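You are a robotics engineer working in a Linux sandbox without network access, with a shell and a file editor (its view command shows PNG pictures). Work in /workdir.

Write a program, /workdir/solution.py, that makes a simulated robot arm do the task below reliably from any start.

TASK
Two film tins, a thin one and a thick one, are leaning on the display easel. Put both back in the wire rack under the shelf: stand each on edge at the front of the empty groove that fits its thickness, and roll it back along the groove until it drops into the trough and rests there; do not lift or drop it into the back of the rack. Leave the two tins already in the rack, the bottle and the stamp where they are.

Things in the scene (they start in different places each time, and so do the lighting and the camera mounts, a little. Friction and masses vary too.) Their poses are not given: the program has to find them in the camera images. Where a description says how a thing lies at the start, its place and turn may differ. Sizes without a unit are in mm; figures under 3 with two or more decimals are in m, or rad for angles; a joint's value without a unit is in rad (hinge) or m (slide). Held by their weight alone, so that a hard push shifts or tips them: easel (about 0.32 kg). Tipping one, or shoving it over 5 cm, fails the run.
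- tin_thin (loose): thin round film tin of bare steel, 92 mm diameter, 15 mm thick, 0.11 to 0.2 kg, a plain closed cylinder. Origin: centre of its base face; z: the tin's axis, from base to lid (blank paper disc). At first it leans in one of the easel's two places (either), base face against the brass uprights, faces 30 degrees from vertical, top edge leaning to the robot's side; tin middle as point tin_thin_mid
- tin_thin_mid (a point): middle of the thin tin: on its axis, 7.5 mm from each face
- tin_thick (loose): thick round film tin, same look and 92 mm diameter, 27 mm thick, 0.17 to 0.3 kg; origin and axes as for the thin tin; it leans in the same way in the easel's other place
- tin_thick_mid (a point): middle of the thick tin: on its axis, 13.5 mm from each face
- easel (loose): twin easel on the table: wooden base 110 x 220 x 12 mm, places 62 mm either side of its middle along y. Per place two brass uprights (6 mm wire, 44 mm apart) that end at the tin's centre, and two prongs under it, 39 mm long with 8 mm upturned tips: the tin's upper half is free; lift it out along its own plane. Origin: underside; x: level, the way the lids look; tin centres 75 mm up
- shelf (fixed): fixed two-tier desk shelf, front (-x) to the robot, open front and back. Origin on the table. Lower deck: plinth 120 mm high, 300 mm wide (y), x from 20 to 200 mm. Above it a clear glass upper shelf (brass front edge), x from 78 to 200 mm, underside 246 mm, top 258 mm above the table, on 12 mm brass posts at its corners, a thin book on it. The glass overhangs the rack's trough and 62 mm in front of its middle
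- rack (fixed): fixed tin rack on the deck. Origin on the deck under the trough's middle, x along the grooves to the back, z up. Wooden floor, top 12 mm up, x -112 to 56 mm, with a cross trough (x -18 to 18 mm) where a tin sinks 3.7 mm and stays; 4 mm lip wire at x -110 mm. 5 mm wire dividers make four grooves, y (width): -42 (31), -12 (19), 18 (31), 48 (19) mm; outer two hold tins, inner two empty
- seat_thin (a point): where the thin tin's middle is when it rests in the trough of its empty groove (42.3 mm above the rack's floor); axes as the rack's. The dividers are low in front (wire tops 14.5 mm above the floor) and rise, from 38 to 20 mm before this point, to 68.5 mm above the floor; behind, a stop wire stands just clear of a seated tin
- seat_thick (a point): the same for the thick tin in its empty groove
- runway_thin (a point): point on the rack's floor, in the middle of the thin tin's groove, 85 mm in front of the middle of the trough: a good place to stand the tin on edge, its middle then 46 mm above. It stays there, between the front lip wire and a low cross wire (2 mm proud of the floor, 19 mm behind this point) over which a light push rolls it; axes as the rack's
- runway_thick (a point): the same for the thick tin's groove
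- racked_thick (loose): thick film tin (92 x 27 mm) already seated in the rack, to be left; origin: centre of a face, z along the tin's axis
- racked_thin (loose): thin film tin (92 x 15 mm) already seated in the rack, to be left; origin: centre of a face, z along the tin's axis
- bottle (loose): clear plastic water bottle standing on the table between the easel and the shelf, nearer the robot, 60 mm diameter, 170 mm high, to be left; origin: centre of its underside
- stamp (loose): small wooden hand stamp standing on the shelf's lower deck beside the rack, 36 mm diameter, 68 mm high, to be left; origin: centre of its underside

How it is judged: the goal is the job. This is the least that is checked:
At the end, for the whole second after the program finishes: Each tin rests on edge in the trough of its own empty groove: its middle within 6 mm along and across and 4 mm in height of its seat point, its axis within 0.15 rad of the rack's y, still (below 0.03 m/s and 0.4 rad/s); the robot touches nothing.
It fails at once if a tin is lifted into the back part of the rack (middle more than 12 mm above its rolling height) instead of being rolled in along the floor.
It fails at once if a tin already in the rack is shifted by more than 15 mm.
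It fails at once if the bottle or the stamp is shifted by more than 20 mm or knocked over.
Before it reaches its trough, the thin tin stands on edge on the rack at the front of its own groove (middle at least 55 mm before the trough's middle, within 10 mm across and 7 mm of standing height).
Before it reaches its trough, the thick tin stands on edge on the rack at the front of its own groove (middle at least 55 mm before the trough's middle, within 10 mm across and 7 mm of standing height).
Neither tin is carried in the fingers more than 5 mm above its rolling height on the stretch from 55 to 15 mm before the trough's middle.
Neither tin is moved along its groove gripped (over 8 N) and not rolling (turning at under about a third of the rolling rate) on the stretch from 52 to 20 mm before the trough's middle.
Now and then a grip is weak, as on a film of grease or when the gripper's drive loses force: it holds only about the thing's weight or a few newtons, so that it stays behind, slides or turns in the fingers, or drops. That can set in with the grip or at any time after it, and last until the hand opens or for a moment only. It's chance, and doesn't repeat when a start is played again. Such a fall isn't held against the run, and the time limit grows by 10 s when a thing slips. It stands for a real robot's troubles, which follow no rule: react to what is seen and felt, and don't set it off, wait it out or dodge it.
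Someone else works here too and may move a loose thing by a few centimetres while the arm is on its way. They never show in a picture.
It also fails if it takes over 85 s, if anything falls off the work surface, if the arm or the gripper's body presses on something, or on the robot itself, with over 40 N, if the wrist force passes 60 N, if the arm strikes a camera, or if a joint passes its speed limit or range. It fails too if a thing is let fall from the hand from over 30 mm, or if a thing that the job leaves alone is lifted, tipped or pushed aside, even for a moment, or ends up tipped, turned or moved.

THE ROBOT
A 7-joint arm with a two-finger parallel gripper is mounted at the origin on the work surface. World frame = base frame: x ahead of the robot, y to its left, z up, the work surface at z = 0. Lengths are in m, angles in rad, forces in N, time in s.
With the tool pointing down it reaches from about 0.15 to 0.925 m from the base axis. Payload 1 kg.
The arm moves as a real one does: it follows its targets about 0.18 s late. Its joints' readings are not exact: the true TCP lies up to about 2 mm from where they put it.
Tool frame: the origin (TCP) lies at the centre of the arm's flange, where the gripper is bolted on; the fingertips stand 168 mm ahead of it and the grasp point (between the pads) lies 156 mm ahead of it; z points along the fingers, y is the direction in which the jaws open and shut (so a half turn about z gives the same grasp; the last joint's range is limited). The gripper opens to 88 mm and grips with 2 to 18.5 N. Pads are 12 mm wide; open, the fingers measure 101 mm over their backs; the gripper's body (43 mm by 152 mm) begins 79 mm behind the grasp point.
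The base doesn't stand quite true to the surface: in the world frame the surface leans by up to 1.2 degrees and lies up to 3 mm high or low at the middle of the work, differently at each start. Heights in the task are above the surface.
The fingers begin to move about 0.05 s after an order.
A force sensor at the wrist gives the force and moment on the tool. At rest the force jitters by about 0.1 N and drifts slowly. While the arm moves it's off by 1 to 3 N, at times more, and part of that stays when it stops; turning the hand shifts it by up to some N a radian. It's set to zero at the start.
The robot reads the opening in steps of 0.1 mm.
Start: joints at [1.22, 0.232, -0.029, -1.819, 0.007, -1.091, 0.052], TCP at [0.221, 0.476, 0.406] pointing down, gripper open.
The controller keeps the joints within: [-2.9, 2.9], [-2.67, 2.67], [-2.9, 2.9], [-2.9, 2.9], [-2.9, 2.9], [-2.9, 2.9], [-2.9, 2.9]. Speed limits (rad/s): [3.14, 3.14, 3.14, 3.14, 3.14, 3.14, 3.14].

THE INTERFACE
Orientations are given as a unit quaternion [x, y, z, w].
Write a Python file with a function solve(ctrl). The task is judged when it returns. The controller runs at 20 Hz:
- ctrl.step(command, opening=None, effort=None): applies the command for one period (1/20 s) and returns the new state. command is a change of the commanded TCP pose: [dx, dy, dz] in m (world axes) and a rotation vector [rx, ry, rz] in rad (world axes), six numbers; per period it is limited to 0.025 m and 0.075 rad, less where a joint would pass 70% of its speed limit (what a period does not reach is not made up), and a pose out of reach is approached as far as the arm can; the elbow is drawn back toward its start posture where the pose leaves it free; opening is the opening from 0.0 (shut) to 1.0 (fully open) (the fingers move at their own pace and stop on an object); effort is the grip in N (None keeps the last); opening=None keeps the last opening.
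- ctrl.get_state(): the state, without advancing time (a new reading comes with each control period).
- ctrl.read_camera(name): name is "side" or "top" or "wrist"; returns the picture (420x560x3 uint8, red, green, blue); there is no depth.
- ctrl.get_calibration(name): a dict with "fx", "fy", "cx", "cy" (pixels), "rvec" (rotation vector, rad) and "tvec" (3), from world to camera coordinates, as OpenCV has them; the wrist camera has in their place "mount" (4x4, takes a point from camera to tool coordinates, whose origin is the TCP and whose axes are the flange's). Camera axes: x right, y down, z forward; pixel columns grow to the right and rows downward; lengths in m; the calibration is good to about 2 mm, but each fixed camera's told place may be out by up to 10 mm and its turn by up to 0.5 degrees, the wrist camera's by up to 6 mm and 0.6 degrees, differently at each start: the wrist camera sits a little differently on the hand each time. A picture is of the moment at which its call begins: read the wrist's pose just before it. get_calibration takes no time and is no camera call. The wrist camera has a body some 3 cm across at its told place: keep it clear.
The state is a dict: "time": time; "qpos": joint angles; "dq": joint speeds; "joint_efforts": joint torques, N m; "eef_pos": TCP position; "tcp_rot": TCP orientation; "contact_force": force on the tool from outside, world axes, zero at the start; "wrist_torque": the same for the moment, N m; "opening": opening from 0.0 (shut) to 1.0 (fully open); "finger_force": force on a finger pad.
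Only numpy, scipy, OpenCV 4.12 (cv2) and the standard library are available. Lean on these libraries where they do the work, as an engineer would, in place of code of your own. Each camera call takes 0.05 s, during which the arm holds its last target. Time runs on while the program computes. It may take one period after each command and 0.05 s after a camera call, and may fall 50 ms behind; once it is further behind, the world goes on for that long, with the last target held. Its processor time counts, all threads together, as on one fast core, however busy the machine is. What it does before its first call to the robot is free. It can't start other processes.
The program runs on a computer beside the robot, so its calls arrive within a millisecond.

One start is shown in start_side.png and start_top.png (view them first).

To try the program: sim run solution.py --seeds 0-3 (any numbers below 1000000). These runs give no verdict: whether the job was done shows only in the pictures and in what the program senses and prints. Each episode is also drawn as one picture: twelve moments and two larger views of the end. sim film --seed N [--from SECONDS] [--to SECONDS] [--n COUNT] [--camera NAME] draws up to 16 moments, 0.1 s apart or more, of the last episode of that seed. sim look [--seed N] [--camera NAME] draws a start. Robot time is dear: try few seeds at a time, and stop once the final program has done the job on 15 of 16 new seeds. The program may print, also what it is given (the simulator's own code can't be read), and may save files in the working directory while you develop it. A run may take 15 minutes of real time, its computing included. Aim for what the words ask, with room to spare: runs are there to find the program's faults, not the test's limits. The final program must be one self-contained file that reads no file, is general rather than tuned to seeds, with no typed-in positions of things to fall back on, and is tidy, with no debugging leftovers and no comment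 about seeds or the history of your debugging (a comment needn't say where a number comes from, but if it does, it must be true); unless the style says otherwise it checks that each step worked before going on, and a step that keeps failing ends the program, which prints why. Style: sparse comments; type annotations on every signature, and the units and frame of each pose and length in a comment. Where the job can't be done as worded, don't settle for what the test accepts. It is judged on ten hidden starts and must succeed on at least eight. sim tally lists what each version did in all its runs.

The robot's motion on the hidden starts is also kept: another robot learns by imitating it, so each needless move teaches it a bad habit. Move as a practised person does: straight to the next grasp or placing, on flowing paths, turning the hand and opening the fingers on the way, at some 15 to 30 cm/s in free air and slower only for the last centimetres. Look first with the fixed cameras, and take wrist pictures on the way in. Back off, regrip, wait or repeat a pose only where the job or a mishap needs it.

View /workdir/start_side.png

View /workdir/start_top.png

```bash
cd /workdir; ls -la; sim --help; sim run --help; sim look --help; sim film --help; nproc; python3 -V; python3 -c "import matplotlib"
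```

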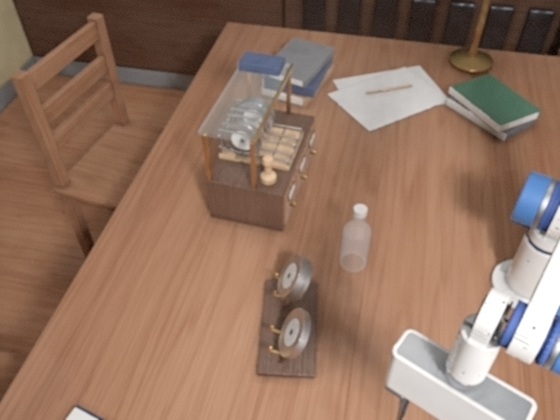

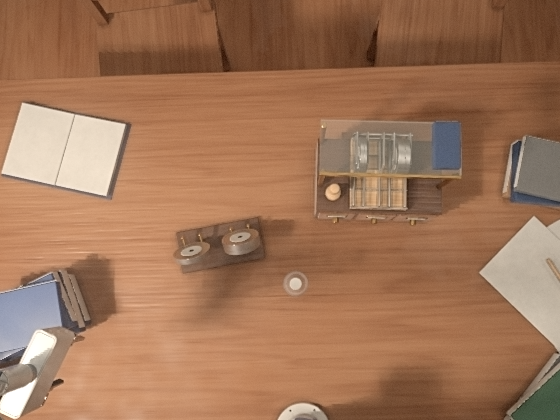

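```text
total 600
drwxr-xr-x  3 agent agent   4096 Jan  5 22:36 .
drwxr-xr-x 23 root  root    4096 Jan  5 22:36 ..
drwxr-xr-x  2 agent agent   4096 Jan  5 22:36 pics
-rw-r--r--  1 agent agent 297586 Jan  1  1970 start_side.png
-rw-r--r--  1 agent agent 303083 Jan  1  1970 start_top.png
usage: sim [-h] {run,look,film,tally} ...

positional arguments:
  {run,look,film,tally}

options:
  -h, --help            show this help message and exit
usage: sim run [-h] [--seeds SEEDS] [--film] program

positional arguments:
  program

options:
  -h, --help     show this help message and exit
  --seeds SEEDS
  --film
usage: sim look [-h] [--seed SEED] [--camera CAMERA]

options:
  -h, --help       show this help message and exit
  --seed SEED
  --camera CAMERA
usage: sim film [-h] [--seed SEED] [--from START] [--to STOP] [--n N]
                [--camera CAMERA]

options:
  -h, --help       show this help message and exit
  --seed SEED
  --from START
  --to STOP
  --n N
  --camera CAMERA
4
Python 3.13.15
Traceback (most recent call last):
  File "<string>", line 1, in <module>
    import matplotlib
ModuleNotFoundError: No module named 'matplotlib'
```

```bash
cd /workdir; mkdir -p d; cat > p0.py <<'E'
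import numpy as np, cv2, pickle, os, time
def solve(ctrl):
    s=ctrl.get_state(); print(s)
    out={'s':s}
    for n in ['side','top','wrist']:
        c=ctrl.get_calibration(n); print(n,c)
        out[n]=(c,[ctrl.read_camera(n) for i in range(2)])
    k=len([f for f in os.listdir('/workdir/d') if f.startswith('s')])
    f='/workdir/d/s%d.pkl'%int(abs(out['top'][0]['tvec'][0])*1e7)
    print(f)
    pickle.dump(out,open(f,'wb'))
E
time sim run p0.py --seeds 0-5; ls d pics; sim look --seed 1 --camera wrist; python3 -c "import cv2,scipy;print(cv2.__version__,scipy.__version__)"
```

```text
seed 0: ran (1.6 s)
  peaks (forces smoothed over 0.04 s; joint_speed as a share of its limit): {'wrist_N': 0.01, 'joint_speed': 0.0}
  printed:
    {'time': 0.0, 'qpos': array([ 1.21947322,  0.23216208, -0.02856688, -1.82029591,  0.00759191,
           -1.0907445 ,  0.05215473]), 'dq': array([-5.51306451e-04, -3.00731687e-04, -1.63047185e-04, -8.28112865e-05,
            5.29205076e-04,  1.58707224e-03,  4.92217393e-04]), 'joint_efforts': array([ -0.05856383, -11.12551968,  -0.4008705 ,   5.78781757,
            -0.22503821,   0.01158239,   0.028935  ]), 'eef_pos': array([0.2210086 , 0.47603894, 0.40528674]), 'tcp_rot': array([ 8.42977933e-01,  5.37947609e-01, -6.58780673e-04,  3.74235379e-04]), 'contact_force': array([0., 0., 0.]), 'wrist_torque': array([-0.00300176, -0.00194165, -0.00451512]), 'finger_force': 0.0, 'opening': 1.0006695415342715}
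    side {'fx': 549.8945054288879, 'fy': 549.8945054288879, 'cx': 280.9438196719257, 'cy': 217.75533067070805, 'rvec': array([ 0.34879888, -2.82439921,  1.14089591]), 'tvec': array([0.50378687, 0.16996049, 1.16160662])}
    top {'fx': 479.17785686706566, 'fy': 479.17785686706566, 'cx': 286.30897836867734, 'cy': 218.2917865592191, 'rvec': array([ 2.13858732, -2.16179044,  0.13020475]), 'tvec': array([0.01292301, 0.53259198, 1.19955835])}
    wrist {'fx': 346.1836667598351, 'fy': 346.1836667598351, 'cx': 280.0563812919173, 'cy': 209.9451849826525, 'mount': array([[-7.23620439e-04, -9.58703216e-01, -2.84407488e-01,
             7.63675045e-02],
           [ 9.99999626e-01, -8.28739888e-04,  2.49274128e-04,
            -1.57615514e-02],
           [-4.74679738e-04, -2.84407202e-01,  9.58703457e-01,
             2.00594475e-02],
           [ 0.00000000e+00,  0.00000000e+00,  0.00000000e+00,
             1.00000000e+00]])}
    /workdir/d/s129230.pkl
seed 1: ran (1.6 s)
  peaks (forces smoothed over 0.04 s; joint_speed as a share of its limit): {'wrist_N': 0.01, 'joint_speed': 0.0}
  printed:
    {'time': 0.0, 'qpos': array([ 1.21952127,  0.23152602, -0.02860844, -1.82034207,  0.00761465,
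           -1.09101947,  0.05208509]), 'dq': array([-0.00068077, -0.00023109,  0.00113929,  0.00052486,  0.00022851,
            0.00084589,  0.00061134]), 'joint_efforts': array([ -0.20842777, -13.06150182,  -0.43023215,   5.8959806 ,
            -0.20904829,   0.04648679,   0.02846187]), 'eef_pos': array([0.22094389, 0.4758897 , 0.40560098]), 'tcp_rot': array([ 8.42960131e-01,  5.37975700e-01, -5.39479132e-04,  2.70343930e-04]), 'contact_force': array([0., 0., 0.]), 'wrist_torque': array([ 0.00445557, -0.01019413,  0.00301604]), 'finger_force': 0.0, 'opening': 1.0006695415342715}
    side {'fx': 549.8945054288879, 'fy': 549.8945054288879, 'cx': 280.9438196719257, 'cy': 217.75533067070805, 'rvec': array([ 0.29080051, -2.83057109,  1.14815228]), 'tvec': array([0.5096808 , 0.14566723, 1.18837681])}
    top {'fx': 479.17785686706566, 'fy': 479.17785686706566, 'cx': 286.30897836867734, 'cy': 218.2917865592191, 'rvec': array([ 2.13436975, -2.17802642,  0.12901042]), 'tvec': array([0.03809448, 0.52430438, 1.22087649])}
    wrist {'fx': 346.1836667598351, 'fy': 346.1836667598351, 'cx': 280.0563812919173, 'cy': 209.9451849826525, 'mount': array([[-7.23620439e-04, -9.58703216e-01, -2.84407488e-01,
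             7.63674020e-02],
           [ 9.99999626e-01, -8.28739888e-04,  2.49274128e-04,
            -1.57616655e-02],
           [-4.74679738e-04, -2.84407202e-01,  9.58703457e-01,
             2.00624742e-02],
           [ 0.00000000e+00,  0.00000000e+00,  0.00000000e+00,
             1.00000000e+00]])}
    /workdir/d/s380944.pkl
seed 2: ran (1.6 s)
  peaks (forces smoothed over 0.04 s; joint_speed as a share of its limit): {'wrist_N': 0.01, 'joint_speed': 0.0}
  printed:
    {'time': 0.0, 'qpos': array([ 1.2195527 ,  0.23220059, -0.02859568, -1.81943375,  0.00756084,
           -1.09061739,  0.05210863]), 'dq': array([ 3.43682189e-04,  2.74852158e-04,  7.53253941e-04, -6.78065737e-04,
            8.03859618e-04,  2.59118894e-04, -5.97642443e-05]), 'joint_efforts': array([-2.17522810e-02, -1.11962603e+01, -4.21233250e-01,  6.55588973e+00,
           -2.13781141e-01,  9.31702430e-03, -5.01819096e-03]), 'eef_pos': array([0.2210973 , 0.47633519, 0.40561846]), 'tcp_rot': array([ 8.42946499e-01,  5.37997322e-01, -2.62437319e-04,  1.11070122e-04]), 'contact_force': array([0., 0., 0.]), 'wrist_torque': array([ 0.00112212,  0.00585417, -0.0031884 ]), 'finger_force': 0.0, 'opening': 1.0006695415342715}
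    side {'fx': 549.8945054288879, 'fy': 549.8945054288879, 'cx': 280.9438196719257, 'cy': 217.75533067070805, 'rvec': array([ 0.33966971, -2.81034464,  1.12094573]), 'tvec': array([0.52554605, 0.16780869, 1.19148449])}
    top {'fx': 479.17785686706566, 'fy': 479.17785686706566, 'cx': 286.30897836867734, 'cy': 218.2917865592191, 'rvec': array([ 2.16954957, -2.13804018,  0.16299813]), 'tvec': array([1.69142321e-04, 5.36223465e-01, 1.21975670e+00])}
    wrist {'fx': 346.1836667598351, 'fy': 346.1836667598351, 'cx': 280.0563812919173, 'cy': 209.9451849826525, 'mount': array([[-7.23620439e-04, -9.58703216e-01, -2.84407488e-01,
             7.63710768e-02],
           [ 9.99999626e-01, -8.28739888e-04,  2.49274128e-04,
            -1.57641718e-02],
           [-4.74679738e-04, -2.84407202e-01,  9.58703457e-01,
             2.00672117e-02],
           [ 0.00000000e+00,  0.00000000e+00,  0.00000000e+00,
             1.00000000e+00]])}
    /workdir/d/s1691.pkl
seed 3: ran (1.6 s)
  peaks (forces smoothed over 0.04 s; joint_speed as a share of its limit): {'wrist_N': 0.01, 'joint_speed': 0.0}
  printed:
    {'time': 0.0, 'qpos': array([ 1.21950225,  0.23152208, -0.02865381, -1.81943543,  0.00763316,
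           -1.09066507,  0.05211994]), 'dq': array([ 0.00011538,  0.00011998, -0.00063494,  0.00033083,  0.00035701,
           -0.00097388, -0.00017168]), 'joint_efforts': array([  0.20322095, -13.42214695,  -0.28239709,   6.53650227,
            -0.1995369 ,   0.02947916,   0.03494038]), 'eef_pos': array([0.22109386, 0.47619274, 0.40597201]), 'tcp_rot': array([ 8.42987335e-01,  5.37933399e-01, -2.73383374e-05, -1.01100577e-04]), 'contact_force': array([0., 0., 0.]), 'wrist_torque': array([-0.00296537, -0.0041224 , -0.00630387]), 'finger_force': 0.0, 'opening': 1.0006695415342715}
    side {'fx': 549.8945054288879, 'fy': 549.8945054288879, 'cx': 280.9438196719257, 'cy': 217.75533067070805, 'rvec': array([ 0.31198953, -2.7788584 ,  1.19070161]), 'tvec': array([0.49219587, 0.17258337, 1.16941688])}
    top {'fx': 479.17785686706566, 'fy': 479.17785686706566, 'cx': 286.30897836867734, 'cy': 218.2917865592191, 'rvec': array([ 2.17596294, -2.1265903 ,  0.12096903]), 'tvec': array([0.01980756, 0.5085525 , 1.22447083])}
    wrist {'fx': 346.1836667598351, 'fy': 346.1836667598351, 'cx': 280.0563812919173, 'cy': 209.9451849826525, 'mount': array([[-7.23620439e-04, -9.58703216e-01, -2.84407488e-01,
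             7.63688398e-02],
           [ 9.99999626e-01, -8.28739888e-04,  2.49274128e-04,
            -1.57624457e-02],
           [-4.74679738e-04, -2.84407202e-01,  9.58703457e-01,
             2.00612096e-02],
           [ 0.00000000e+00,  0.00000000e+00,  0.00000000e+00,
             1.00000000e+00]])}
    /workdir/d/s198075.pkl
seed 4: ran (1.6 s)
  peaks (forces smoothed over 0.04 s; joint_speed as a share of its limit): {'wrist_N': 0.01, 'joint_speed': 0.0}
  printed:
    {'time': 0.0, 'qpos': array([ 1.21952492,  0.2315313 , -0.0286022 , -1.81940839,  0.00761772,
           -1.09104137,  0.05204316]), 'dq': array([-3.28461695e-04, -5.86218082e-04, -2.10340092e-04,  2.78515117e-04,
            3.04948461e-04, -7.80573302e-04,  7.23536098e-05]), 'joint_efforts': array([-1.44999021e-01, -1.31092445e+01, -4.36400535e-01,  6.65192220e+00,
           -2.38986663e-01,  7.91866037e-02, -1.26153743e-02]), 'eef_pos': array([0.22105087, 0.47617904, 0.40597738]), 'tcp_rot': array([ 8.42945087e-01,  5.37999582e-01, -1.72765315e-04,  4.00795828e-06]), 'contact_force': array([0., 0., 0.]), 'wrist_torque': array([ 0.01170892, -0.00840983,  0.01257404]), 'finger_force': 0.0, 'opening': 1.0006695415342715}
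    side {'fx': 549.8945054288879, 'fy': 549.8945054288879, 'cx': 280.9438196719257, 'cy': 217.75533067070805, 'rvec': array([ 0.275644  , -2.85881936,  1.14201538]), 'tvec': array([0.48696688, 0.16025223, 1.19391932])}
    top {'fx': 479.17785686706566, 'fy': 479.17785686706566, 'cx': 286.30897836867734, 'cy': 218.2917865592191, 'rvec': array([ 2.15766242, -2.13962551,  0.12710106]), 'tvec': array([0.02520064, 0.52997729, 1.22158362])}
    wrist {'fx': 346.1836667598351, 'fy': 346.1836667598351, 'cx': 280.0563812919173, 'cy': 209.9451849826525, 'mount': array([[-7.23620439e-04, -9.58703216e-01, -2.84407488e-01,
             7.63659857e-02],
           [ 9.99999626e-01, -8.28739888e-04,  2.49274128e-04,
            -1.57608275e-02],
           [-4.74679738e-04, -2.84407202e-01,  9.58703457e-01,
             2.00624659e-02],
           [ 0.00000000e+00,  0.00000000e+00,  0.00000000e+00,
             1.00000000e+00]])}
    /workdir/d/s252006.pkl
seed 5: ran (1.6 s)
  peaks (forces smoothed over 0.04 s; joint_speed as a share of its limit): {'wrist_N': 0.01, 'joint_speed': 0.0}
  printed:
    {'time': 0.0, 'qpos': array([ 1.21952545,  0.23216531, -0.02860821, -1.81949173,  0.00761751,
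           -1.09071016,  0.05203217]), 'dq': array([-0.00037843, -0.00065218, -0.00011073, -0.00039134,  0.00050966,
            0.00018081, -0.00083211]), 'joint_efforts': array([-4.60807935e-02, -1.12606085e+01, -4.21571299e-01,  6.50566829e+00,
           -2.38470419e-01, -1.82034290e-04,  4.17627090e-02]), 'eef_pos': array([0.2210962 , 0.47629329, 0.40561192]), 'tcp_rot': array([ 8.42943672e-01,  5.38001716e-01, -3.23425860e-04,  1.24943587e-04]), 'contact_force': array([0., 0., 0.]), 'wrist_torque': array([-0.00098954,  0.00264868,  0.00424586]), 'finger_force': 0.0, 'opening': 1.0006695415342715}
    side {'fx': 549.8945054288879, 'fy': 549.8945054288879, 'cx': 280.9438196719257, 'cy': 217.75533067070805, 'rvec': array([ 0.28785996, -2.80627306,  1.1311477 ]), 'tvec': array([0.50540261, 0.16111337, 1.17897186])}
    top {'fx': 479.17785686706566, 'fy': 479.17785686706566, 'cx': 286.30897836867734, 'cy': 218.2917865592191, 'rvec': array([ 2.13635265, -2.17695236,  0.13730197]), 'tvec': array([0.01910741, 0.51832698, 1.20789432])}
    wrist {'fx': 346.1836667598351, 'fy': 346.1836667598351, 'cx': 280.0563812919173, 'cy': 209.9451849826525, 'mount': array([[-7.23620439e-04, -9.58703216e-01, -2.84407488e-01,
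             7.63713213e-02],
           [ 9.99999626e-01, -8.28739888e-04,  2.49274128e-04,
            -1.57641810e-02],
           [-4.74679738e-04, -2.84407202e-01,  9.58703457e-01,
             2.00651747e-02],
           [ 0.00000000e+00,  0.00000000e+00,  0.00000000e+00,
             1.00000000e+00]])}
    /workdir/d/s191074.pkl
6 run
d:
s129230.pkl
s1691.pkl
s191074.pkl
s198075.pkl
s252006.pkl
s380944.pkl

pics:
picture: /workdir/pics/look_1.png
4.12.0 1.16.1

real	0m6.353s
user	0m0.024s
sys	0m0.000s
```

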